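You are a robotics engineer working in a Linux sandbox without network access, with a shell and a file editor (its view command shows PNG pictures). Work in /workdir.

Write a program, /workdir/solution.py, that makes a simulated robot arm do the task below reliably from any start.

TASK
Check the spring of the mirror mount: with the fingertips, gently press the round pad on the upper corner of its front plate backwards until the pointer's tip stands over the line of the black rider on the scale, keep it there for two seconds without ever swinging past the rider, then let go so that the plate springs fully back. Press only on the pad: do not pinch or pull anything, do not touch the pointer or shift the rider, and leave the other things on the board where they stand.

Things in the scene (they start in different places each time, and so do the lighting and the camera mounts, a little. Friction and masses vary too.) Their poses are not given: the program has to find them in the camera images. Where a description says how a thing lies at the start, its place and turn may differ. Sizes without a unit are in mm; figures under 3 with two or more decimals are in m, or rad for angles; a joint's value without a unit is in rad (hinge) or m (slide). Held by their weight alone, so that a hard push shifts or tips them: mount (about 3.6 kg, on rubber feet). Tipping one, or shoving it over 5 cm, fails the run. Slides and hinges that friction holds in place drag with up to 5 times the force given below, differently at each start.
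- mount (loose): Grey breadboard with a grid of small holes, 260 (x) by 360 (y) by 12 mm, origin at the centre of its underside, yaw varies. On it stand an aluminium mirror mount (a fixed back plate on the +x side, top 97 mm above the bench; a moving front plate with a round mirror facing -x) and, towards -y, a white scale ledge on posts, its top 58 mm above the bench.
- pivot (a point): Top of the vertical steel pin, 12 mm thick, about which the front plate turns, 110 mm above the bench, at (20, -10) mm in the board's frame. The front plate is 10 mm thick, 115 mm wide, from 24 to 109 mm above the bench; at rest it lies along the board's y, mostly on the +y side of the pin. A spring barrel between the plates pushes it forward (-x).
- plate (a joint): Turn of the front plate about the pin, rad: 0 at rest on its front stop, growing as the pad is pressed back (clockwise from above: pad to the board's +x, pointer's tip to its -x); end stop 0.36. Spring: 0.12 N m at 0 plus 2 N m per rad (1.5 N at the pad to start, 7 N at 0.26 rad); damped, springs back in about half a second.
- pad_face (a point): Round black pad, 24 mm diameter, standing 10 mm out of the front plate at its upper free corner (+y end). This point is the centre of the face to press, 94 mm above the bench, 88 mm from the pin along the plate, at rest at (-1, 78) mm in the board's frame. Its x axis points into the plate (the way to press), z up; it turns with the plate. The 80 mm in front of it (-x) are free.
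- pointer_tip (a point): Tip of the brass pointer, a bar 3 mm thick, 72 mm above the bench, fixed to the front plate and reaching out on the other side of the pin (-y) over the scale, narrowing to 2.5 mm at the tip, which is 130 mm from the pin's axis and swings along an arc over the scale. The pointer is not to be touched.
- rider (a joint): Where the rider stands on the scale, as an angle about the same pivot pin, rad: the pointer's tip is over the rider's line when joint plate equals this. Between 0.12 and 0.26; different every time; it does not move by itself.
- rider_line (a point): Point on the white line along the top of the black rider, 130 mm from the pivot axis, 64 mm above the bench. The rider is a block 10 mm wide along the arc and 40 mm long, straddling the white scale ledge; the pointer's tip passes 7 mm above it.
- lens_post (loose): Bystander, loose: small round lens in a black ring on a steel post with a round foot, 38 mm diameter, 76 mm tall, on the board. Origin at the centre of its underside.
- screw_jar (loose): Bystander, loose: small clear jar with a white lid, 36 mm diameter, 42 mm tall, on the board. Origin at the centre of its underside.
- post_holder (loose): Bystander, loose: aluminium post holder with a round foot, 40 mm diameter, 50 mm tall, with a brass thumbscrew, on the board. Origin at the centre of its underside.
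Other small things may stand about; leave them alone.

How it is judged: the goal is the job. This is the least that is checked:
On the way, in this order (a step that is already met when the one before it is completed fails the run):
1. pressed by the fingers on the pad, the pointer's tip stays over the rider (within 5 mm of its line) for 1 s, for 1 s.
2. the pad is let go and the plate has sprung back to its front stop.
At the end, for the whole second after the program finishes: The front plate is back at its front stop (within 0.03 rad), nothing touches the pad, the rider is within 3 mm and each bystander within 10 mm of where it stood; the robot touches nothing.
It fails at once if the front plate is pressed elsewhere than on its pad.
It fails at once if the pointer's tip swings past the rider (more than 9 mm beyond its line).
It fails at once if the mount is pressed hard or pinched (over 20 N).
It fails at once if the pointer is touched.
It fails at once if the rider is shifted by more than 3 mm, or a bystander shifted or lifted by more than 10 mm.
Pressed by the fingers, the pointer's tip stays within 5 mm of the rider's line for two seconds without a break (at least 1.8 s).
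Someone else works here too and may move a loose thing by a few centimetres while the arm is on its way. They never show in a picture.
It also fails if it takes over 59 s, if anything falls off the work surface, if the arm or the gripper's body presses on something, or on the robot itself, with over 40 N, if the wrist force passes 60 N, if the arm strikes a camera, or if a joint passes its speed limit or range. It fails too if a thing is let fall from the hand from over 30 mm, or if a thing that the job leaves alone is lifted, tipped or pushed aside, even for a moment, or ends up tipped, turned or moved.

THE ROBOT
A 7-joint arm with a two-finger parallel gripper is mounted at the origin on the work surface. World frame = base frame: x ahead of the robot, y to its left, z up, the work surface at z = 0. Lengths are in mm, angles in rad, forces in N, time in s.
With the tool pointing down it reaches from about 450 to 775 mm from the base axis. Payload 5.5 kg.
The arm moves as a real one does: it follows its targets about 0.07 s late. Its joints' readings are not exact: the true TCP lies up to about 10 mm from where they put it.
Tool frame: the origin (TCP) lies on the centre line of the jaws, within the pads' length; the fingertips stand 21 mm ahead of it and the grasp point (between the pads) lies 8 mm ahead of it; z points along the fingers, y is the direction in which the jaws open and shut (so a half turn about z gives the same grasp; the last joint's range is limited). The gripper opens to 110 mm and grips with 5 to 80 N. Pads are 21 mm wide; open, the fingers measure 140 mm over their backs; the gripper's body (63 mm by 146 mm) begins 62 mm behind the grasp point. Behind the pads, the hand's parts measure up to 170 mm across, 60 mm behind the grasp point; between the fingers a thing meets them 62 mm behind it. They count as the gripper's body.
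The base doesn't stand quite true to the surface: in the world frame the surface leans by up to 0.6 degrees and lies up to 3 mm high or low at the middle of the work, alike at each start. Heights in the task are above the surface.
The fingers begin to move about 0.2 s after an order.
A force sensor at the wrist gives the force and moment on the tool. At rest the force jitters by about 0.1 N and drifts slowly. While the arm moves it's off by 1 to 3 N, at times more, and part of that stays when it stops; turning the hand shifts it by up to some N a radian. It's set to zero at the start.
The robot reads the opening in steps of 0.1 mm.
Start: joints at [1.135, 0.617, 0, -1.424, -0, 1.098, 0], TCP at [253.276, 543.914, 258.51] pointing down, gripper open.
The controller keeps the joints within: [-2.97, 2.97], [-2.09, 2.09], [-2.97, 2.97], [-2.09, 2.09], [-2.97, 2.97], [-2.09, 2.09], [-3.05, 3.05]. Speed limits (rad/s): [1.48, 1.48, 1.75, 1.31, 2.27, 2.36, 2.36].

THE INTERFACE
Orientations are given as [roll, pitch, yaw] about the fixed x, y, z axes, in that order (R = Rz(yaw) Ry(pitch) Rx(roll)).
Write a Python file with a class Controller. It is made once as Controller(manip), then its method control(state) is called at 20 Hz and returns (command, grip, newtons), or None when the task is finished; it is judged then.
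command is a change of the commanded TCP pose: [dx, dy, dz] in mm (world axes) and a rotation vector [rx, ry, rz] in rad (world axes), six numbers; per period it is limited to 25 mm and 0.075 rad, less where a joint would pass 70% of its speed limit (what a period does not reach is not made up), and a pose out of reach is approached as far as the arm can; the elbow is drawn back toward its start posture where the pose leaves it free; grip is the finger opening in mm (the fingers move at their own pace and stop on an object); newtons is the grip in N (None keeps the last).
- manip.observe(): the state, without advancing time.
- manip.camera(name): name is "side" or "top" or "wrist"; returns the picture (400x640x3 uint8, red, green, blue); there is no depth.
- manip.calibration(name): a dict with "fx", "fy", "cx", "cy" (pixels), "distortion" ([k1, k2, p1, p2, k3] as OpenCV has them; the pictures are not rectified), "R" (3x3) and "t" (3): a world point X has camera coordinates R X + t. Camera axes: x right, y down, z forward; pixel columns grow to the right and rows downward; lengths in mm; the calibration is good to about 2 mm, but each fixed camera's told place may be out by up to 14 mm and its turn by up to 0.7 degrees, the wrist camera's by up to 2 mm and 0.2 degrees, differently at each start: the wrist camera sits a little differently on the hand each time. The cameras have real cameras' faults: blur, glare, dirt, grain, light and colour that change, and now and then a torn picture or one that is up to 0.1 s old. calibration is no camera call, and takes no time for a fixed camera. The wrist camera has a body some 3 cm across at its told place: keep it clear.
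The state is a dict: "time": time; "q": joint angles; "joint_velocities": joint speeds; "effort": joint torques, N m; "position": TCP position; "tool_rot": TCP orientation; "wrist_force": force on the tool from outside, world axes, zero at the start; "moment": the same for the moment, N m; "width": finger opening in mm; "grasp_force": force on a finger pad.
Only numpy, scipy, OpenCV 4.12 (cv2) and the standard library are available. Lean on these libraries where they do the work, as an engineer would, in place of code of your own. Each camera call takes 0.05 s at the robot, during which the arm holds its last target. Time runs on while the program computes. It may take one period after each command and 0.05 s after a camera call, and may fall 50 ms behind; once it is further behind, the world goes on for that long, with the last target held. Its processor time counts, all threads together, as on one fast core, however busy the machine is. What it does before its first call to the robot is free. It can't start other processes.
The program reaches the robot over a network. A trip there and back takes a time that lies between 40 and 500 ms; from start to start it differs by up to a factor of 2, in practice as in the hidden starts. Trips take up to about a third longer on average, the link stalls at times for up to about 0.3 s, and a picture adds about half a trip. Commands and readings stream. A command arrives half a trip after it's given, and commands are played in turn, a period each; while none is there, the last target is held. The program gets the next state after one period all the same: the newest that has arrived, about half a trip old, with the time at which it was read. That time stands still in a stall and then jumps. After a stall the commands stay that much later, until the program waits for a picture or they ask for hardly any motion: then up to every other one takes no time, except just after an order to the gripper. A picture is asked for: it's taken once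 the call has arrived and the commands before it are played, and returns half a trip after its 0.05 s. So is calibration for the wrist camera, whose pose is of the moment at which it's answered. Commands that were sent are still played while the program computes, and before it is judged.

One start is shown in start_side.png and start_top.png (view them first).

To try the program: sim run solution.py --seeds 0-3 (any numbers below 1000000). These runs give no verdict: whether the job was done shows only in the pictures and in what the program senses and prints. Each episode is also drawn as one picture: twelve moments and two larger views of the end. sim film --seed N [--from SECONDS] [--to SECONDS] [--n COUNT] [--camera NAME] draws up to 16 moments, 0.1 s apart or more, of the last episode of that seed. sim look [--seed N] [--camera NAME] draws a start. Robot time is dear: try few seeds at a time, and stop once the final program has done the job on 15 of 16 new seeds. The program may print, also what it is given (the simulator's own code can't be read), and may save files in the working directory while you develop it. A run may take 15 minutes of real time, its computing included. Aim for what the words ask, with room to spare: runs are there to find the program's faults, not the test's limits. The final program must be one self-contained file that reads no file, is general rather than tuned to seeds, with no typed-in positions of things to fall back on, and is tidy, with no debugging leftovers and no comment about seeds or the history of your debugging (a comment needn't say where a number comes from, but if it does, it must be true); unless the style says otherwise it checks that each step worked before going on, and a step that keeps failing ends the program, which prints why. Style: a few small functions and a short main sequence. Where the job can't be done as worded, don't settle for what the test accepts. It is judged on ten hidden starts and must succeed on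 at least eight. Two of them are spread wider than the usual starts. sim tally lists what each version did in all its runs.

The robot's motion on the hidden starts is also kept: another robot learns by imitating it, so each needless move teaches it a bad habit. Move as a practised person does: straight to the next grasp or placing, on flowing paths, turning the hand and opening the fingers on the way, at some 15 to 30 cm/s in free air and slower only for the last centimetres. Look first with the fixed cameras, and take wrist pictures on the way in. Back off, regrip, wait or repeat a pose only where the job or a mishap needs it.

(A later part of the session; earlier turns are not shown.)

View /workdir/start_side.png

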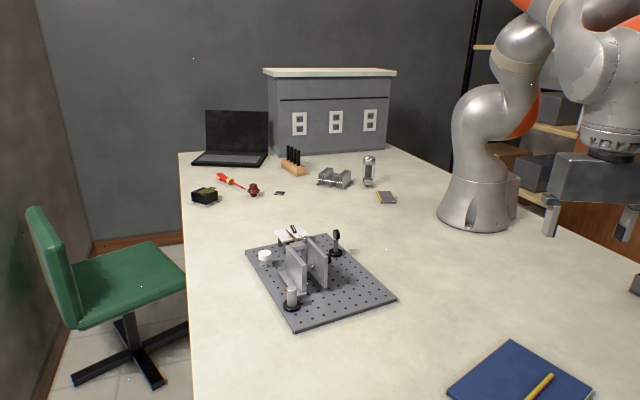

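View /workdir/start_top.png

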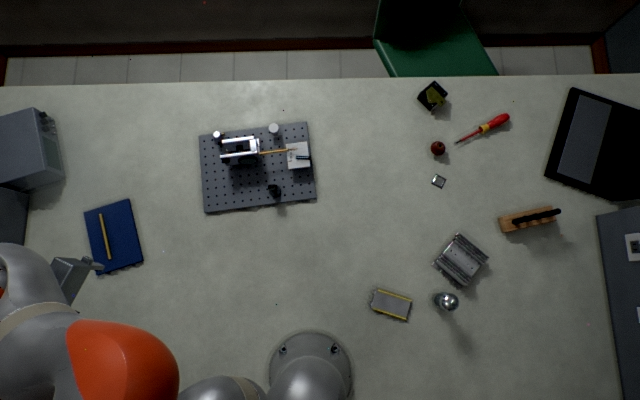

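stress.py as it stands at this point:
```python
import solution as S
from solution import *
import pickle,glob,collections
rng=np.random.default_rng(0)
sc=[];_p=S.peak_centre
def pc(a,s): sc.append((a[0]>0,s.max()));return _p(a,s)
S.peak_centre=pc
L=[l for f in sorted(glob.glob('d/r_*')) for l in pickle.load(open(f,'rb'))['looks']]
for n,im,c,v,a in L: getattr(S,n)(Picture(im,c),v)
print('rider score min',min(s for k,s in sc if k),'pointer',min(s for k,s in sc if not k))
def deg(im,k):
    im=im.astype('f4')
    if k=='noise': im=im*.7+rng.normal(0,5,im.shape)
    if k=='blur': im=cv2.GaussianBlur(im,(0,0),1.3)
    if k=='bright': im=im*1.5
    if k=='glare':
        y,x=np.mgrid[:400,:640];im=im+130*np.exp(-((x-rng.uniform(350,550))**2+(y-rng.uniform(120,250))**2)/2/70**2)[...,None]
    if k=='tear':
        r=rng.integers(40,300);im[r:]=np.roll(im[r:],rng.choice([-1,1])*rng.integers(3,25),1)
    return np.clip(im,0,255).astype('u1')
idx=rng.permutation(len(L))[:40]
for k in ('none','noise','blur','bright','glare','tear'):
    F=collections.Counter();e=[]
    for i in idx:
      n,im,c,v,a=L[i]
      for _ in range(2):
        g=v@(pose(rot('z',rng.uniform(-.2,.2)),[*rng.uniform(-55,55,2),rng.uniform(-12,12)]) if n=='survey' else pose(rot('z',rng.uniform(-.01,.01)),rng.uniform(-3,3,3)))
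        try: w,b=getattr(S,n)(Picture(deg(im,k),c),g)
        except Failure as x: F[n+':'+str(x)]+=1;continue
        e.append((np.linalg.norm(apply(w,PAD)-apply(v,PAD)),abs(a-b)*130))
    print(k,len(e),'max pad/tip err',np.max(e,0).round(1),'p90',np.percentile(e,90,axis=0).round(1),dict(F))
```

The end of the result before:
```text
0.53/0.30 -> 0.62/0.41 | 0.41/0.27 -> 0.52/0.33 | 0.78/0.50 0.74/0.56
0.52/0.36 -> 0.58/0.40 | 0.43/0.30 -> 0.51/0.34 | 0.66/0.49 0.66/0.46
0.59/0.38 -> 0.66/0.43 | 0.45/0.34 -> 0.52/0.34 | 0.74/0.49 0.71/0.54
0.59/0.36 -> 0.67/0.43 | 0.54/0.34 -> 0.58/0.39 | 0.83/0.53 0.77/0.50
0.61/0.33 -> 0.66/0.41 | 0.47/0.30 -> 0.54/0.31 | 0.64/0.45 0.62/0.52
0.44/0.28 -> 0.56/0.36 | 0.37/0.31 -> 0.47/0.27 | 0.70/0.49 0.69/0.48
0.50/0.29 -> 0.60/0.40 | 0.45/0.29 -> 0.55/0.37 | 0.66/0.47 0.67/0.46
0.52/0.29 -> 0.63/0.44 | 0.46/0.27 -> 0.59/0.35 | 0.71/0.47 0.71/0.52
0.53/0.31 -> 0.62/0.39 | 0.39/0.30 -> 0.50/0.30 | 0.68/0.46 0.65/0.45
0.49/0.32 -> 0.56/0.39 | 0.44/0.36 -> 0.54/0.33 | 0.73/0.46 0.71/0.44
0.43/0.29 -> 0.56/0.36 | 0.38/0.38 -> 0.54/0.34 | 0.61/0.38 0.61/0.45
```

```bash
cd /workdir; sed -i 's/rng.uniform(-3,3,3)/rng.uniform(-1.5,1.5,3)/' stress.py; python3 stress.py; awk 'length>100' solution.py; cat solution.py log_tail.py > dev.py; sim run dev.py --seeds 115-115; cat solution.py
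```

```text
rider score min 1.1947789 pointer 0.35642043
none 80 max pad/tip err [0.9 0.6] p90 [0.5 0.3] {}
noise 80 max pad/tip err [0.7 0.7] p90 [0.5 0.3] {}
blur 80 max pad/tip err [0.7 0.5] p90 [0.6 0.4] {}
bright 80 max pad/tip err [0.9 1.4] p90 [0.5 0.5] {}
glare 76 max pad/tip err [0.8 1.2] p90 [0.5 0.5] {'survey:the pointer cannot be made out': 2, 'gauge:the pointer cannot be made out': 2}
tear 42 max pad/tip err [21.6  4.9] p90 [7.1 2.5] {'gauge:the mount is not where it stood': 26, 'gauge:the picture of the board is torn': 4, "survey:the board's outline and its holes disagree": 1, "gauge:too few of the board's holes are in sight": 1, 'survey:the pointer is not at its rest': 5, "survey:too few of the board's holes are in sight": 1}
seed 115: ran (12.0 s, 0.12 s of it while the program computed)
  peaks (forces smoothed over 0.04 s; joint_speed as a share of its limit): {'wrist_N': 9.39, 'joint_speed': 0.33}
  printed:
    top score 0.67 [ 452. -104.] yaw -5
     3.62 survey a=0.220 dpad [ 8.7  3.3 -6.6] dyaw -0.0 F [ 0.5  0.8 -0.2] lag 0.0 q4 -2.03
     4.77 survey a=0.219 dpad [ 0.   0.  -0.8] dyaw -0.0 F [ 0.6  0.9 -0.5] lag 0.0 q4 -1.98
     6.33 gauge  a=0.192 dpad [ 0.6 -0.2 -0.4] dyaw -0.1 F [-6.   4.1  2.5] lag 0.5 q4 -1.84
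     6.99 gauge  a=0.216 dpad [-0.1 -0.1 -1.3] dyaw -0.1 F [-7.   5.1  1.8] lag 0.5 q4 -1.83
     9.32 gauge  a=0.218 dpad [ 0.   0.1 -1.4] dyaw -0.1 F [-6.9  5.9  0.7] lag 0.6 q4 -1.83
    Held the pointer at 0.218 rad over the rider at 0.220 rad.
    10.65 gauge  a=0.002 dpad [ 0.   0.1 -0.9] dyaw -0.0 F [-0.2 -0.   0.4] lag 0.0 q4 -2.02
    Done: the plate has sprung back.
    d/r_1799222239948.pkl
seed 115 drawn, picture: /workdir/pics/film_34_115.png
1 run
"""Press the mirror mount's pad until its pointer stands over the rider, hold it, let go.

The top camera finds the board roughly. The wrist camera then fixes it relative to the hand
by its grid of holes, and reads the angles of rider and pointer. The shut fingers press the
pad along its arc. Lengths are in mm; poses are 4x4 matrices.
"""
import cv2
import numpy as np
from scipy.spatial.transform import Rotation

PERIOD = 0.05

# The mount, in the board's frame.
PIVOT = np.array([20.0, -10.0, 0.0])
PAD = np.array([-1.0, 78.0, 93.0])                  # aim point, just below the pad's centre
PAD_RIM = 13.0                                      # top of the pad above the aim point
PAD_LEVER, POINTER_LENGTH = 88.0, 130.0
POINTER_Z, RIDER_Z = 72.5, 64.0
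BOARD_Z, HOLE_PITCH = 12.0, 27.0
HOLES = np.array([(i * HOLE_PITCH, j * HOLE_PITCH, BOARD_Z)
                  for i in range(-4, 5) for j in range(-6, 7)])
# Rectangles to search for: channel, height, x range, y range, weight (negative if dark inside).
OUTLINES = [("light", BOARD_Z, (-130, 130), (-180, 180), -1.0),      # board
            ("light", 58.0, (-38, 44), (-171, -102), 1.0),           # scale ledge
            ("brass", POINTER_Z, (15, 25), (-125, -55), 3.0)]        # pointer at rest

# The robot.
WORK_CENTRE, WORK_REACH = np.array([580.0, 0.0, 0.0]), 360   # where to search for the board
FINGERTIP = np.array([-10.5, 0.0, 21.0])            # leading edge of the tips, tool frame
WRIST = np.array([0.0, 0.0, -263.0])                # centre of the arm's wrist, tool frame
SHOULDER, MIN_WRIST_REACH = np.array([0.0, 0.0, 360.0]), 432.0

# The job.
HOVER = np.array([-40.0, 0.0, 60.0])                # fingertips' offsets from the pad
STAND_OFF = np.array([-16.0, 0.0, 0.0])
CLEAR = np.array([-30.0, 0.0, 0.0])
SIDE_TILT = 0.27                                    # brings the scale into the wrist picture
STOP_SHORT = 5.0 / POINTER_LENGTH                   # first stroke ends this far before the rider
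ON_LINE = 1.5 / POINTER_LENGTH
HOLD_TIME = 2.0
FORCE_LIMIT, SWING_FORCE_LIMIT = 16.0, 25.0         # a swing adds the hand's inertia
GRIP_WIDTH, GRIP_FORCE = 0.0, 10.0
TRIES = 4


class Failure(Exception):
    """A step did not work; the message says why."""


# ---------------------------------------------------------------- geometry

def rot(axes, angles):
    return Rotation.from_euler(axes, angles).as_matrix()


def pose(rotation=np.eye(3), position=(0, 0, 0)):
    matrix = np.eye(4)
    matrix[:3, :3], matrix[:3, 3] = rotation, position
    return matrix


def apply(matrix, points):
    return points @ matrix[:3, :3].T + matrix[:3, 3]


def plate_turn(angle):
    """Motion of the front plate in the board's frame."""
    return pose(rot("z", -angle), PIVOT) @ pose(position=-PIVOT)


def hand_pose(board, offset, pitch):
    """TCP pose with the fingertips at an offset from the resting pad, leaning towards it."""
    rotation = rot("yx", [-pitch, -SIDE_TILT]) @ np.diag([-1.0, 1.0, -1.0])
    rim = np.array([PAD_RIM * np.tan(min(pitch, 0)), 0, 0])      # leaning back, they meet the rim
    return board @ pose(rotation, PAD + offset + rim - rotation @ FINGERTIP)


def best_pitch(board, offset):
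    """Lean the fingers towards the pad, less where that would fold the elbow too far."""
    for pitch in np.linspace(0.2, -0.3, 26):
        wrist = apply(hand_pose(board, offset, pitch), WRIST)
        if np.linalg.norm(wrist - SHOULDER) > MIN_WRIST_REACH:
            break
    return pitch


# ---------------------------------------------------------------- vision
# A view is the pose of a frame (as a rule the board's) in the camera's frame.

class Picture:
    def __init__(self, rgb, calibration):
        rgb = rgb.astype(np.float32)
        smooth = cv2.GaussianBlur(rgb, (0, 0), 1.0)
        self.channels = {"light": np.log(cv2.cvtColor(rgb, cv2.COLOR_RGB2GRAY) + 8),
                         "brass": 5 * (smooth[..., 0] - smooth[..., 2]) / (smooth.sum(axis=2) + 30)}
        self.distortion = np.asarray(calibration["distortion"], float)
        self.matrix = np.array([[calibration["fx"], 0, calibration["cx"]],
                                [0, calibration["fy"], calibration["cy"]], [0, 0, 1.0]])

    def pixels(self, view, points):
        pixels, _ = cv2.projectPoints(apply(view, points).reshape(-1, 3), np.zeros(3),
                                      np.zeros(3), self.matrix, self.distortion)
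        return pixels.reshape(points.shape[:-1] + (2,)).astype(np.float32)

    def plan(self, channel, view, half_x, half_y, z, step):
        """The plane at height z seen from above: rows along x, columns along y."""
        to_plane = np.array([[0, step, -half_x], [step, 0, -half_y], [0, 0, z], [0, 0, 1.0]])
        size = (round(2 * half_y / step) + 1, round(2 * half_x / step) + 1)
        maps = cv2.initUndistortRectifyMap(self.matrix, self.distortion,
                                           np.linalg.inv(view[:3] @ to_plane), np.eye(3),
                                           size, cv2.CV_32FC1)
        return cv2.remap(self.channels[channel], *maps, cv2.INTER_LINEAR,
                         borderMode=cv2.BORDER_REPLICATE)

    def across_scale(self, channel, view, angles, radii, z):
        """Profile of a channel over plate angles: the median along each ray from the pivot."""
        a, r = np.meshgrid(angles, radii)
        points = PIVOT + np.dstack([-r * np.sin(a), -r * np.cos(a), np.full(a.shape, z)])
        rays = cv2.remap(self.channels[channel], self.pixels(view, points), None, cv2.INTER_LINEAR)
        return np.median(rays, axis=0)


def rectangle_sides(x_range, y_range):
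    """Points along each side of a rectangle, with the side's inward normal."""
    (x0, x1), (y0, y1) = x_range, y_range
    corners = np.array([(x0, y0), (x1, y0), (x1, y1), (x0, y1)], float)
    for a, b in zip(corners, np.roll(corners, -1, axis=0)):
        length = np.linalg.norm(b - a)
        normal = np.array([a[1] - b[1], b[0] - a[0]]) / length
        yield np.linspace(a, b, int(length / 10) + 2)[1:-1], normal


def search_outline(picture, view, reach, yaws, step=4.0):
    """Shift and yaw of the board within the viewed frame, and the match's score (at most 1)."""
    shifts, margin = int(reach / step), int(228 / step)
    span, half = 2 * shifts + 1, (shifts + margin) * step
    sides = []
    for channel, z, x_range, y_range, weight in OUTLINES:
        plan = cv2.GaussianBlur(picture.plan(channel, view, half, half, z, step), (0, 0), 1.0)
        gradient = np.dstack(np.gradient(plan))
        gradient /= np.linalg.norm(gradient, axis=2, keepdims=True) + 0.03
        sides += [(gradient, points, normal * weight)
                  for points, normal in rectangle_sides(x_range, y_range)]
    total = sum(len(points) * np.linalg.norm(normal) for _, points, normal in sides)
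    matches = []
    for yaw in yaws:
        turn, score = rot("z", yaw)[:2, :2], np.zeros((span, span), np.float32)
        for gradient, points, normal in sides:
            edge = cv2.transform(gradient, (turn @ normal)[None])
            for i, j in np.rint(points @ turn.T / step).astype(int) + margin:
                score += edge[i:i + span, j:j + span]
        _, top, _, (j, i) = cv2.minMaxLoc(score)
        matches.append((top / total, (i - shifts) * step, (j - shifts) * step, yaw))
    score, x, y, yaw = max(matches)
    return pose(rot("z", yaw), (x, y, 0)), score


def find_holes(picture, view):
    """Small dark spots on the board's top, in the board's frame."""
    plan = cv2.GaussianBlur(picture.plan("light", view, 140, 190, BOARD_Z, 1.0), (0, 0), 1.3)
    ring = cv2.circle(np.zeros((15, 15), np.uint8), (7, 7), 7, 1)
    spot = cv2.GaussianBlur(plan, (0, 0), 4) - cv2.GaussianBlur(plan, (0, 0), 1.5)
    found = (spot == cv2.dilate(spot, np.ones((9, 9)))) & (cv2.erode(plan, ring) - plan > 0.06)
    i, j = np.nonzero(found)
    return np.column_stack([i - 140.0, j - 190.0, np.full(len(i), BOARD_Z)])


def fit_holes(picture, view):
    """Refine a view of the board on its grid of holes."""
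    phase = np.exp(2j * np.pi * find_holes(picture, view)[:, :2] / HOLE_PITCH).sum(axis=0)
    view = view @ pose(position=[*np.angle(phase) * HOLE_PITCH / (2 * np.pi), 0])
    for gate in (9.0, 6.0):
        spots = find_holes(picture, view)
        distance = np.linalg.norm(spots[:, None] - HOLES, axis=2)
        near = distance.min(axis=1) < gate
        if near.sum() < 25:
            raise Failure("too few of the board's holes are in sight")
        holes, pixels = HOLES[distance.argmin(axis=1)[near]], picture.pixels(view, spots[near])
        good = cv2.findHomography(holes[:, :2], pixels, cv2.RANSAC, 2.0)[1].ravel() > 0
        if good.sum() < 20:
            raise Failure("the board's holes do not form a grid")
        _, turn, shift = cv2.solvePnP(holes[good], pixels[good], picture.matrix,
                                      picture.distortion, cv2.Rodrigues(view[:3, :3])[0],
                                      view[:3, 3:].copy(), useExtrinsicGuess=True)
        view = pose(cv2.Rodrigues(turn)[0], shift.ravel())
    if good.mean() < 0.8:
        raise Failure("the picture of the board is torn")
    return view


def locate_board(picture, view):
    """View of a board that may stand some centimetres from where it is expected."""
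    shift, _ = search_outline(picture, view, 84, np.radians(np.arange(-21, 22, 1.5)))
    for _ in range(2):
        view = fit_holes(picture, view @ shift)
        shift, _ = search_outline(picture, view, 32, [0.0])      # the grid can slip by a hole
        if np.linalg.norm(shift[:2, 3]) < HOLE_PITCH / 3:
            return view
    raise Failure("the board's outline and its holes disagree")


def peak_centre(angles, score):
    """Centroid of the upper half of the highest peak."""
    near = abs(angles - angles[score.argmax()]) < 0.04
    return np.average(angles, weights=near * np.maximum(score - score.max() / 2, 0))


def read_rider(picture, view):
    """Angle of the rider: a white line between two black bands on the white ledge."""
    angles, radii = np.arange(0.09, 0.29, 0.001), np.arange(132.0, 160.0)
    ledge_a, band_a, line, band_b, ledge_b = (
        picture.across_scale("light", view, angles + offset / radii.mean(), radii, RIDER_Z)
        for offset in (-8.0, -3.2, 0.0, 3.2, 8.0))
    score = line + (ledge_a + ledge_b) / 2 - band_a - band_b
    if score.max() < 0.25:
        raise Failure("the rider cannot be made out")
    return peak_centre(angles, score)


def read_pointer(picture, view):
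    """Angle of the pointer: a brass-coloured ray from the pivot."""
    angles, radii = np.arange(-0.06, 0.36, 0.001), np.arange(70.0, 108.0)
    flank_a, half_a, half_b, flank_b = (
        picture.across_scale("brass", view, angles + offset / radii.mean(), radii, POINTER_Z)
        for offset in (-7.0, -1.8, 1.8, 7.0))
    score = (half_a + half_b - flank_a - flank_b) / 2
    if score.max() < 0.1:
        raise Failure("the pointer cannot be made out")
    return peak_centre(angles, score)


def survey(picture, view):
    """View of the untouched mount and the rider's angle."""
    view = locate_board(picture, view)
    if abs(read_pointer(picture, view)) > 0.025:
        raise Failure("the pointer is not at its rest")
    return view, read_rider(picture, view)


def gauge(picture, view):
    """View of the mount, which has stayed in place, and the pointer's angle."""
    seen = fit_holes(picture, view)
    if np.linalg.norm(apply(seen, PAD) - apply(view, PAD)) > 4:
        raise Failure("the mount is not where it stood")
    return seen, read_pointer(picture, seen)


def persist(attempt):
    """Repeat a measurement that may be spoilt by a bad picture."""
    for _ in range(TRIES - 1):
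        try:
            return attempt()
        except Failure:
            pass
    return attempt()


# ---------------------------------------------------------------- motion

def progress(length, speed, ramp):
    """Share of a path covered after each period: a cruise between two smooth ramps."""
    cruise = np.ones(max(round(ramp / PERIOD), int(np.ceil(length / speed / PERIOD))))
    pace = np.convolve(cruise, np.hanning(round(ramp / PERIOD) + 2)[1:-1])
    return np.cumsum(pace) / pace.sum()


def curve(start, goal, speed, ramp, via=None):
    """Poses along a straight line, or along a Bezier curve drawn towards a point."""
    a, b = start[:3, 3], goal[:3, 3]
    u = np.linspace(0, 1, 50)[:, None]
    points = (1 - u) ** 2 * a + 2 * u * (1 - u) * ((a + b) / 2 if via is None else via) + u ** 2 * b
    run = np.r_[0, np.cumsum(np.linalg.norm(np.diff(points, axis=0), axis=1))]
    turn = Rotation.from_matrix(goal[:3, :3] @ start[:3, :3].T).as_rotvec()
    return [pose(Rotation.from_rotvec(s * turn).as_matrix() @ start[:3, :3],
                 [np.interp(s * run[-1], run, axis) for axis in points.T])
            for s in progress(max(run[-1], 250 * np.linalg.norm(turn)), speed, ramp)]


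def stroke(board, pitch, start, goal, speed, ramp):
    """Poses between two depths: the pad's travel, or when negative the gap in front of it."""
    return [hand_pose(board @ plate_turn(max(depth, 0) / PAD_LEVER), [min(depth, 0), 0, 0], pitch)
            for depth in start + (goal - start) * progress(abs(goal - start), speed, ramp)]


class Arm:
    """Keeps the commanded TCP pose, streams moves from it and looks from it."""

    def __init__(self, manip):
        self.manip = manip
        state = manip.observe()
        self.target = pose(rot("xyz", state["tool_rot"]), state["position"])
        self.lens = manip.calibration("wrist")
        self.tool_view = pose(self.lens["R"], self.lens["t"]) @ self.target
        self.tare()

    def force(self):
        return np.array(self.manip.observe()["wrist_force"])

    def tare(self):
        self.bias = self.force()

    def follow(self, poses, force_limit=FORCE_LIMIT):
        """Yield the commands along the poses, and two more for the arm to catch up."""
        for goal in poses + poses[-1:] * 2:
            if np.linalg.norm(self.force() - self.bias) > force_limit:
                raise Failure("the hand meets too much resistance")
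            turn = Rotation.from_matrix(goal[:3, :3] @ self.target[:3, :3].T).as_rotvec()
            shift, self.target = goal[:3, 3] - self.target[:3, 3], goal
            yield np.r_[shift, turn]

    def look(self, measure, board):
        """Apply survey or gauge to a wrist picture: the board's pose, and the angle read."""
        world_view = self.tool_view @ np.linalg.inv(self.target)
        view, angle = persist(lambda: measure(Picture(self.manip.camera("wrist"), self.lens),
                                              world_view @ board))
        return np.linalg.inv(world_view) @ view, angle


# ---------------------------------------------------------------- the job

def find_board(manip):
    """Rough pose of the board from the top camera."""
    lens, centre = manip.calibration("top"), pose(position=WORK_CENTRE)
    shift, score = search_outline(Picture(manip.camera("top"), lens),
                                  pose(lens["R"], lens["t"]) @ centre,
                                  WORK_REACH, np.radians(np.arange(-80, 81, 2.5)))
    if score < 0.4:
        raise Failure("the board is not to be seen from above")
    return centre @ shift


def swing_over(arm, board):
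    """Swing round the base to a view from above and in front of the pad."""
    goal = hand_pose(board, HOVER, best_pitch(board, HOVER))
    via = (arm.target[:3, 3] + goal[:3, 3]) / 2
    radius = (np.linalg.norm(arm.target[:2, 3]) + np.linalg.norm(goal[:2, 3])) / 2
    via[:2] *= radius / np.linalg.norm(via[:2])
    yield from arm.follow(curve(arm.target, goal, 270, 0.6, via), SWING_FORCE_LIMIT)


def line_up(arm, board):
    """Come down in front of the pad; done when two looks in a row agree."""
    board, rider = arm.look(survey, board)
    for _ in range(TRIES):
        pitch, aim, first_reading = best_pitch(board, CLEAR), apply(board, PAD), rider
        goal = hand_pose(board, STAND_OFF, pitch)
        drop = max(arm.target[2, 3] - goal[2, 3], 0)
        via = goal[:3, 3] + board[:3, :3] @ [-0.25 * drop, 0, 0.65 * drop]
        yield from arm.follow(curve(arm.target, goal, 150, 0.4, via))
        seen, rider = arm.look(survey, board)
        if np.linalg.norm(apply(seen, PAD) - aim) < 3 and abs(rider - first_reading) < ON_LINE:
            return board, pitch, (rider + first_reading) / 2
        board = seen
    raise Failure("the looks at the mount do not agree")


def press(arm, board, pitch, rider):
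    """Press to just short of the rider, then close the gap by sight. Returns the depth."""
    arm.tare()
    depth = (rider - STOP_SHORT) * PAD_LEVER
    yield from arm.follow(stroke(board, pitch, STAND_OFF[0], depth, 35, 0.35))
    for _ in range(TRIES):
        _, pointer = arm.look(gauge, board)
        if abs(pointer - rider) < ON_LINE:
            return depth
        if abs(pointer * PAD_LEVER - depth) > 7:
            raise Failure("the plate does not follow the fingers")
        start, depth = depth, depth + (rider - pointer) * PAD_LEVER
        yield from arm.follow(stroke(board, pitch, start, depth, 15, 0.2))
    raise Failure("the pointer does not settle over the rider")


def hold(arm, board, rider):
    """Keep still, and check that the pointer has stayed over the rider."""
    yield from arm.follow([arm.target] * round(HOLD_TIME / PERIOD))
    _, pointer = arm.look(gauge, board)
    if abs(pointer - rider) > 2 * ON_LINE:
        raise Failure("the pointer has left the rider during the hold")
    print(f"Held the pointer at {pointer:.3f} rad over the rider at {rider:.3f} rad.")


def let_go(arm, board, pitch, depth):
    """Draw back along the pad's arc, and check that the plate has sprung back."""
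    yield from arm.follow(stroke(board, pitch, depth, CLEAR[0], 70, 0.35))
    for _ in range(TRIES):
        if abs(arm.look(gauge, board)[1]) < 0.015:
            return
    raise Failure("the plate has not sprung back")


def check_spring(manip):
    arm = Arm(manip)
    board = persist(lambda: find_board(manip))
    yield from swing_over(arm, board)
    board, pitch, rider = yield from line_up(arm, board)
    try:
        depth = yield from press(arm, board, pitch, rider)
        yield from hold(arm, board, rider)
    except Failure:
        yield from arm.follow(curve(arm.target, hand_pose(board, CLEAR, pitch), 70, 0.35), np.inf)
        raise
    yield from let_go(arm, board, pitch, depth)


class Controller:
    def __init__(self, manip):
        self.commands = check_spring(manip)

    def control(self, state):
        try:
            return next(self.commands), GRIP_WIDTH, GRIP_FORCE
        except StopIteration:
            print("Done: the plate has sprung back.")
        except Failure as reason:
            print(f"Stopped: {reason}.")
        return None
```

```bash
cd /workdir; sed -i 's/\[1\]) < 0.015:/[1]) < 0.02:/' solution.py
(cat solution.py log_tail.py; cat <<'E'
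_fb=find_board
def find_board(m): return _fb(m)@pose(rot('z',.12),[40,-30,0])
_l2=Arm.look;N=[0]
def l2(s,m,b):
    r,a=_l2(s,m,b);N[0]+=1
    return (r@pose(rot('z',.05),[-15,-28,0]) if N[0]==1 else r),a
Arm.look=l2
E
) > dev2.py; sim run dev2.py --seeds 10-10 | grep -v drawn
```

```text
seed 10: ran (13.16 s, 0.18 s of it while the program computed)
  peaks (forces smoothed over 0.04 s; joint_speed as a share of its limit): {'wrist_N': 6.48, 'joint_speed': 0.32}
  printed:
    top score 0.79 [568.   4.] yaw -20
     3.58 survey a=0.139 dpad [-30.6  40.3  -6.6] dyaw -6.6 F [ 0.4  0.3 -0.1] lag 0.1 q4 -1.69
     4.80 survey a=0.143 dpad [20.8 26.9 -0. ] dyaw -2.8 F [-0.   0.  -0.2] lag 0.0 q4 -1.73
     6.07 survey a=0.141 dpad [-0.4  0.2 -0.3] dyaw -0.0 F [ 0.1  0.5 -0.5] lag 0.0 q4 -1.61
     7.45 gauge  a=0.108 dpad [-0.2  0.2 -0.1] dyaw -0.1 F [-3.6  0.4  2.6] lag 0.2 q4 -1.50
     8.11 gauge  a=0.132 dpad [-0.6  0.1  0. ] dyaw -0.0 F [-4.6  0.7  2.8] lag 0.2 q4 -1.47
    10.43 gauge  a=0.132 dpad [-0.6  0.1 -0.1] dyaw -0.0 F [-4.5  0.8  2.5] lag 0.3 q4 -1.47
    Held the pointer at 0.132 rad over the rider at 0.142 rad.
    11.82 gauge  a=0.008 dpad [-0.3  0.1 -0.1] dyaw 0.0 F [0.4 0.  0.3] lag 0.0 q4 -1.64
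    Done: the plate has sprung back.
    d/r_1799222261750.pkl
1 run
```

```bash
cd /workdir; sim run solution.py --seeds 200-215 > final.txt; grep -v -e drawn -e printed: final.txt | sed 's/peaks (.*)://'; sim tally; python3 - <<'E'
import cv2,glob,numpy as np,re
F=re.findall(r'/workdir/pics/\S+png',open('final.txt').read())
I=[cv2.resize(cv2.imread(f)[675:,:600],(480,360),interpolation=cv2.INTER_AREA) for f in F]
cv2.imwrite('z.png',np.vstack([np.hstack(I[i:i+4]) for i in range(0,16,4)]))
E
```

View /workdir/z.png

```text
seed 200: ran (12.12 s, 0.19 s of it while the program computed)
   {'wrist_N': 8.48, 'joint_speed': 0.31}
    Held the pointer at 0.222 rad over the rider at 0.228 rad.
    Done: the plate has sprung back.
seed 201: ran (12.03 s, 0.19 s of it while the program computed)
   {'wrist_N': 6.99, 'joint_speed': 0.32}
    Held the pointer at 0.149 rad over the rider at 0.151 rad.
    Done: the plate has sprung back.
seed 202: ran (12.35 s, 0.2 s of it while the program computed)
   {'wrist_N': 6.92, 'joint_speed': 0.32}
    Held the pointer at 0.176 rad over the rider at 0.184 rad.
    Done: the plate has sprung back.
seed 203: ran (11.55 s, 0.24 s of it while the program computed)
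   {'wrist_N': 5.18, 'joint_speed': 0.3}
    Held the pointer at 0.122 rad over the rider at 0.126 rad.
    Done: the plate has sprung back.
seed 204: ran (12.17 s, 0.18 s of it while the program computed)
   {'wrist_N': 6.23, 'joint_speed': 0.35}
    Held the pointer at 0.145 rad over the rider at 0.146 rad.
    Done: the plate has sprung back.
seed 205: ran (12.52 s, 0.17 s of it while the program computed)
   {'wrist_N': 6.68, 'joint_speed': 0.35}
    Held the pointer at 0.153 rad over the rider at 0.156 rad.
    Done: the plate has sprung back.
seed 206: ran (12.21 s, 0.2 s of it while the program computed)
   {'wrist_N': 7.28, 'joint_speed': 0.33}
    Held the pointer at 0.174 rad over the rider at 0.179 rad.
    Done: the plate has sprung back.
seed 207: ran (12.32 s, 0.18 s of it while the program computed)
   {'wrist_N': 5.84, 'joint_speed': 0.32}
    Held the pointer at 0.137 rad over the rider at 0.138 rad.
    Done: the plate has sprung back.
seed 208: ran (11.62 s, 0.17 s of it while the program computed)
   {'wrist_N': 6.4, 'joint_speed': 0.36}
    Held the pointer at 0.146 rad over the rider at 0.149 rad.
    Done: the plate has sprung back.
seed 209: ran (12.22 s, 0.18 s of it while the program computed)
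   {'wrist_N': 6.8, 'joint_speed': 0.31}
    Held the pointer at 0.120 rad over the rider at 0.124 rad.
    Done: the plate has sprung back.
seed 210: ran (12.58 s, 0.17 s of it while the program computed)
   {'wrist_N': 6.84, 'joint_speed': 0.3}
    Held the pointer at 0.170 rad over the rider at 0.175 rad.
    Done: the plate has sprung back.
seed 211: ran (13.02 s, 0.19 s of it while the program computed)
   {'wrist_N': 6.69, 'joint_speed': 0.42}
    Held the pointer at 0.148 rad over the rider at 0.151 rad.
    Done: the plate has sprung back.
seed 212: ran (12.4 s, 0.18 s of it while the program computed)
   {'wrist_N': 10.33, 'joint_speed': 0.3}
    Held the pointer at 0.232 rad over the rider at 0.231 rad.
    Done: the plate has sprung back.
seed 213: ran (12.07 s, 0.17 s of it while the program computed)
   {'wrist_N': 6.44, 'joint_speed': 0.43}
    Held the pointer at 0.188 rad over the rider at 0.194 rad.
    Done: the plate has sprung back.
seed 214: ran (9.19 s, 0.17 s of it while the program computed)
   {'wrist_N': 6.37, 'joint_speed': 0.29}
    Stopped: the pointer cannot be made out.
seed 215: ran (11.47 s, 0.18 s of it while the program computed)
   {'wrist_N': 7.27, 'joint_speed': 0.36}
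    Held the pointer at 0.194 rad over the rider at 0.199 rad.
    Done: the plate has sprung back.
16 run
version 1, p0.py: 2 runs, on seeds 0-1; peak wrist force 0 N, highest fall 0 mm, largest shift of a thing to be left alone 0 mm
version 2, p1.py: 4 runs, on seeds 0-3; peak wrist force 2 N, highest fall 0 mm, largest shift of a thing to be left alone 0 mm
version 3, dev.py: 9 runs, on seeds 0-8; peak wrist force 10 N, highest fall 0 mm, largest shift of a thing to be left alone 0 mm
version 4, dev2.py: 1 runs, on seeds 9; peak wrist force 7 N, highest fall 0 mm, largest shift of a thing to be left alone 0 mm
version 5, solution.py: 16 runs, on seeds 100-115; peak wrist force 10 N, highest fall 0 mm, largest shift of a thing to be left alone 0 mm
version 6, dev.py: 1 runs, on seeds 115; peak wrist force 7 N, highest fall 0 mm, largest shift of a thing to be left alone 0 mm
version 7, dev.py: 1 runs, on seeds 115; peak wrist force 9 N, highest fall 0 mm, largest shift of a thing to be left alone 0 mm
version 8, dev2.py: 1 runs, on seeds 10; peak wrist force 6 N, highest fall 0 mm, largest shift of a thing to be left alone 0 mm
version 9, solution.py as it stands: 16 runs, on seeds 200-215; peak wrist force 10 N, highest fall 0 mm, largest shift of a thing to be left alone 0 mm
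```

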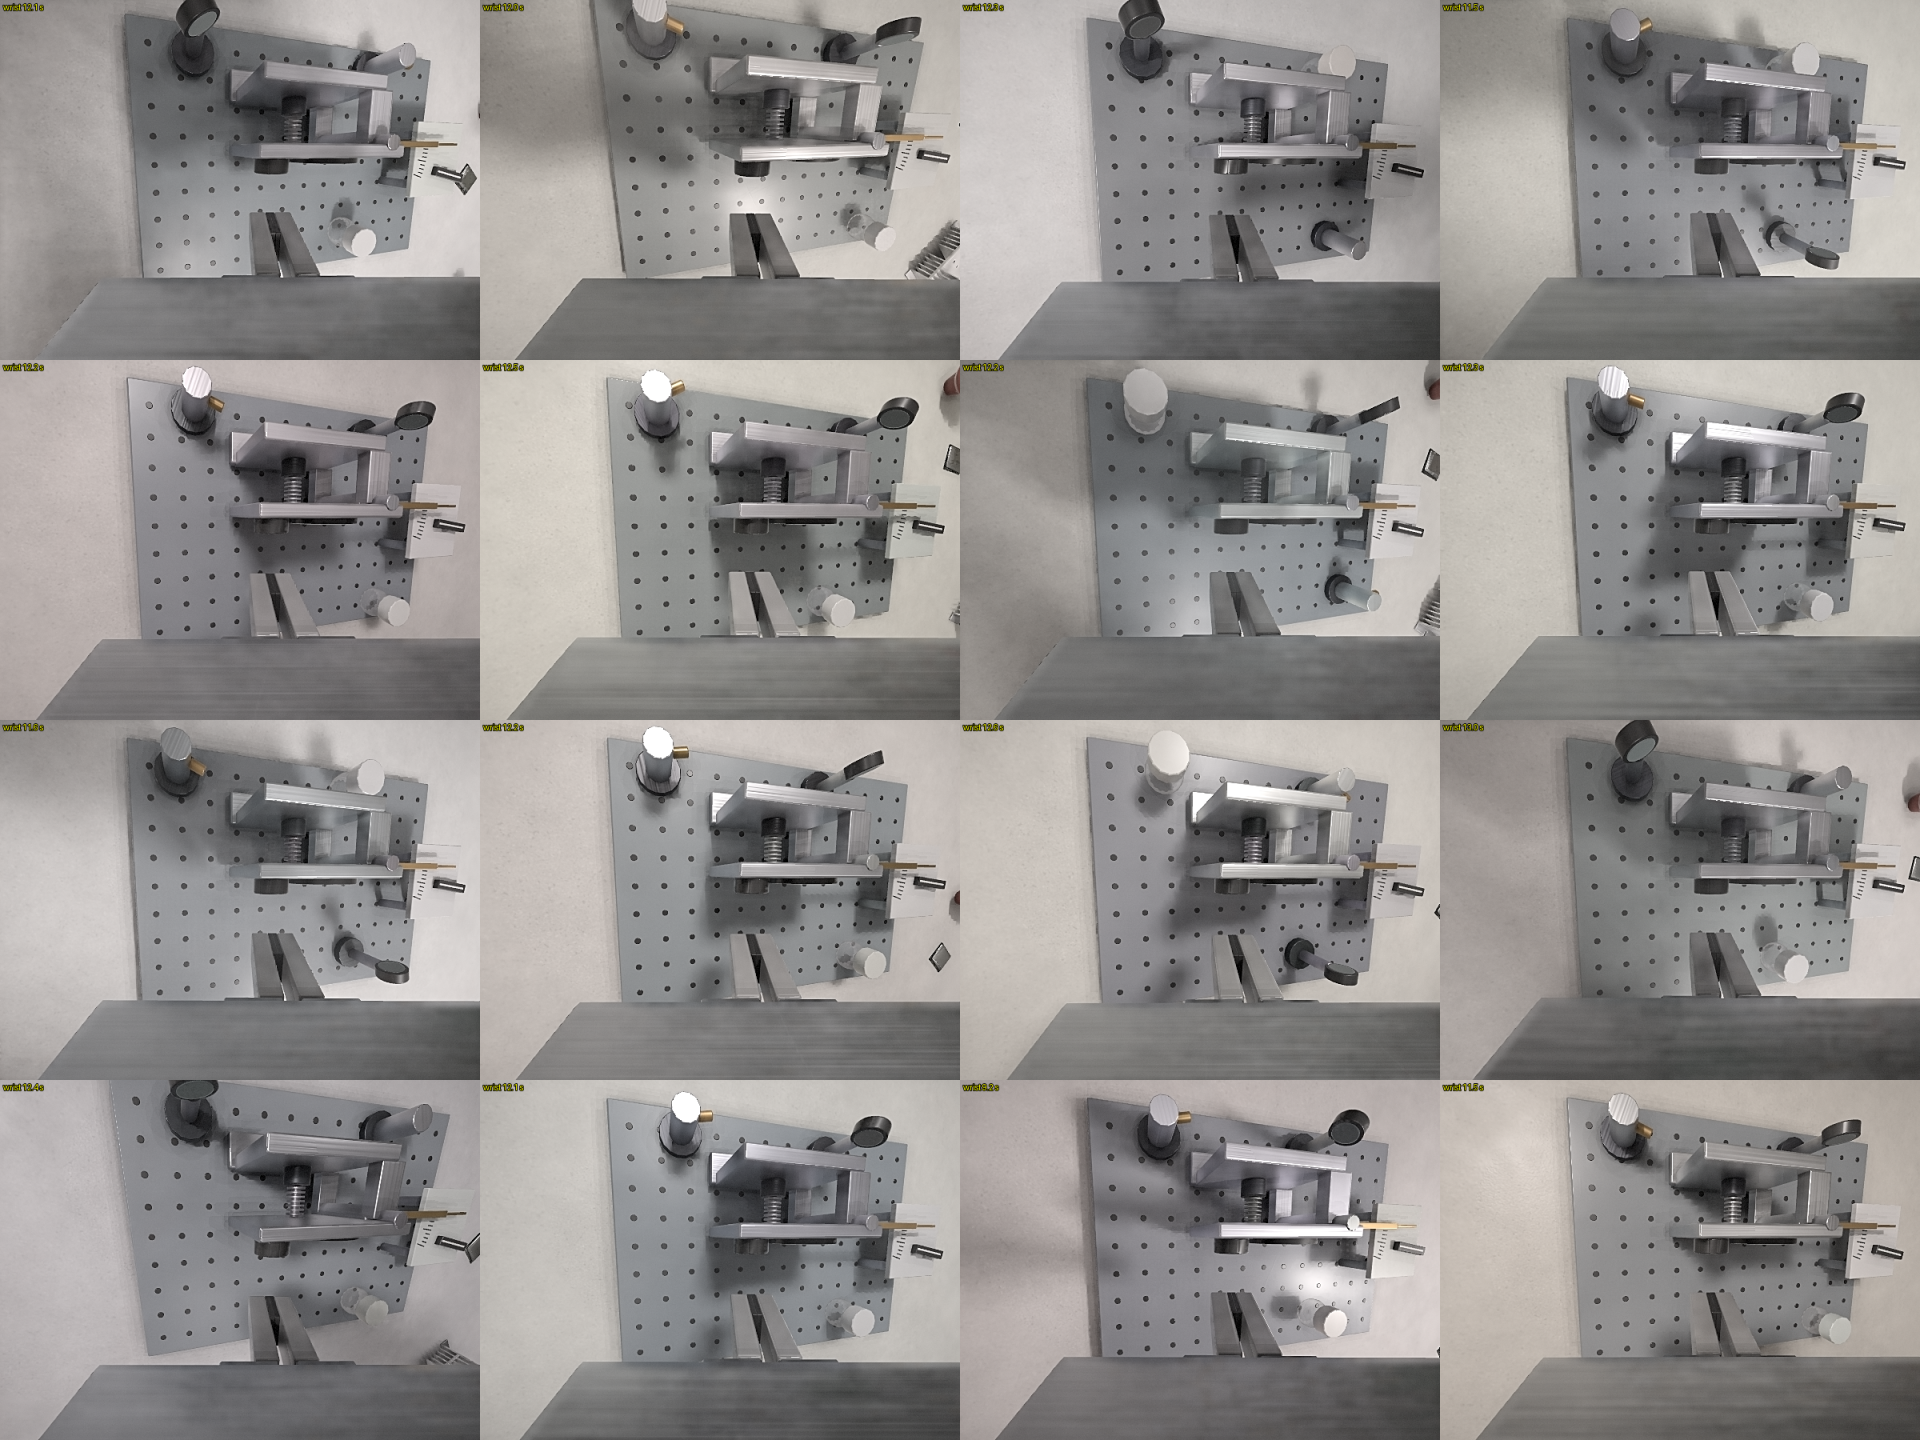

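```bash
cd /workdir; p=$(sim film --seed 214 --from 4 --to 9 --n 8 --camera wrist | grep -o '/workdir.*png'); cp $p z.png; mkdir -p dev; mv p0.py p1.py t?.py v.py v1.py dev.py dev2.py log_tail.py margin.py show.py stress.py final.txt z2.png d dev/; rm -rf __pycache__; ls
```

View /workdir/z.png

```text
dev
pics
solution.py
start_side.png
start_top.png
z.png
```

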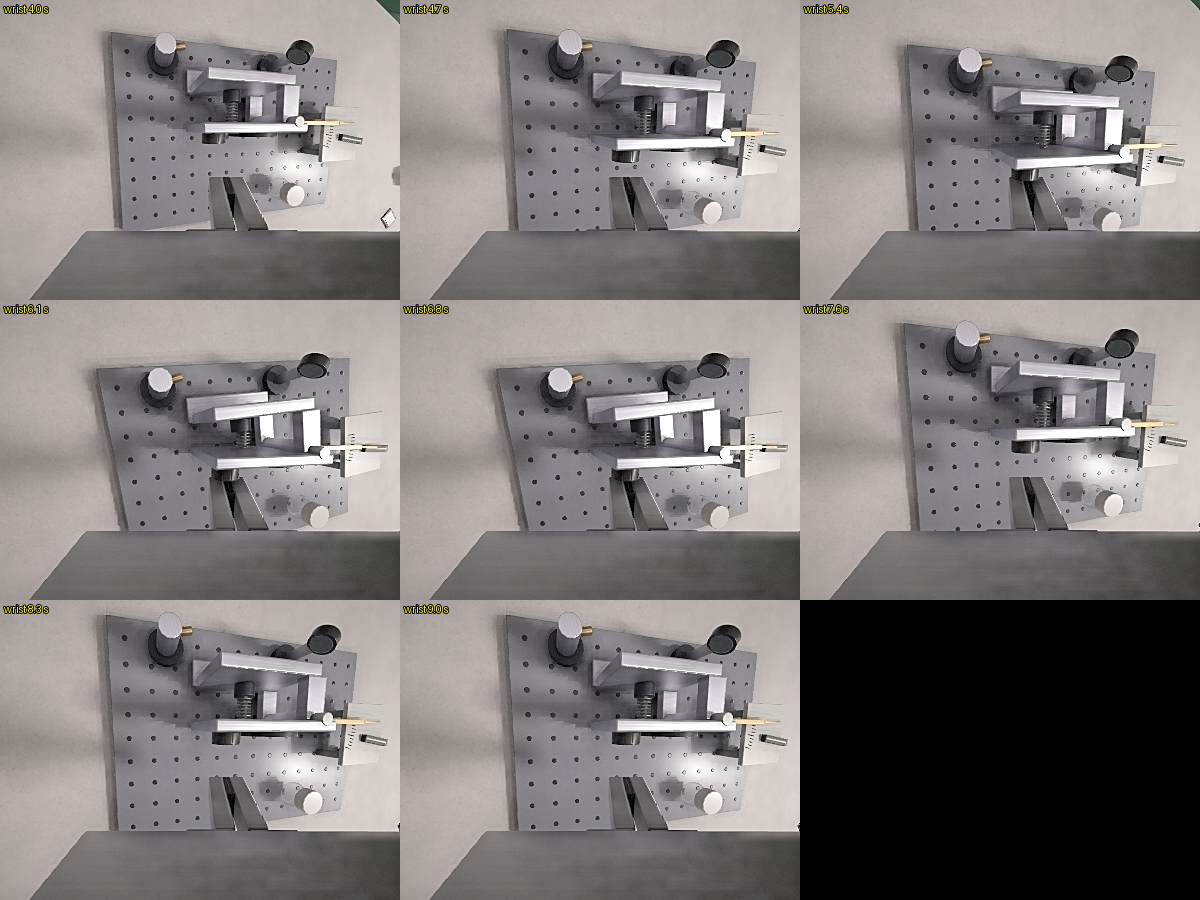

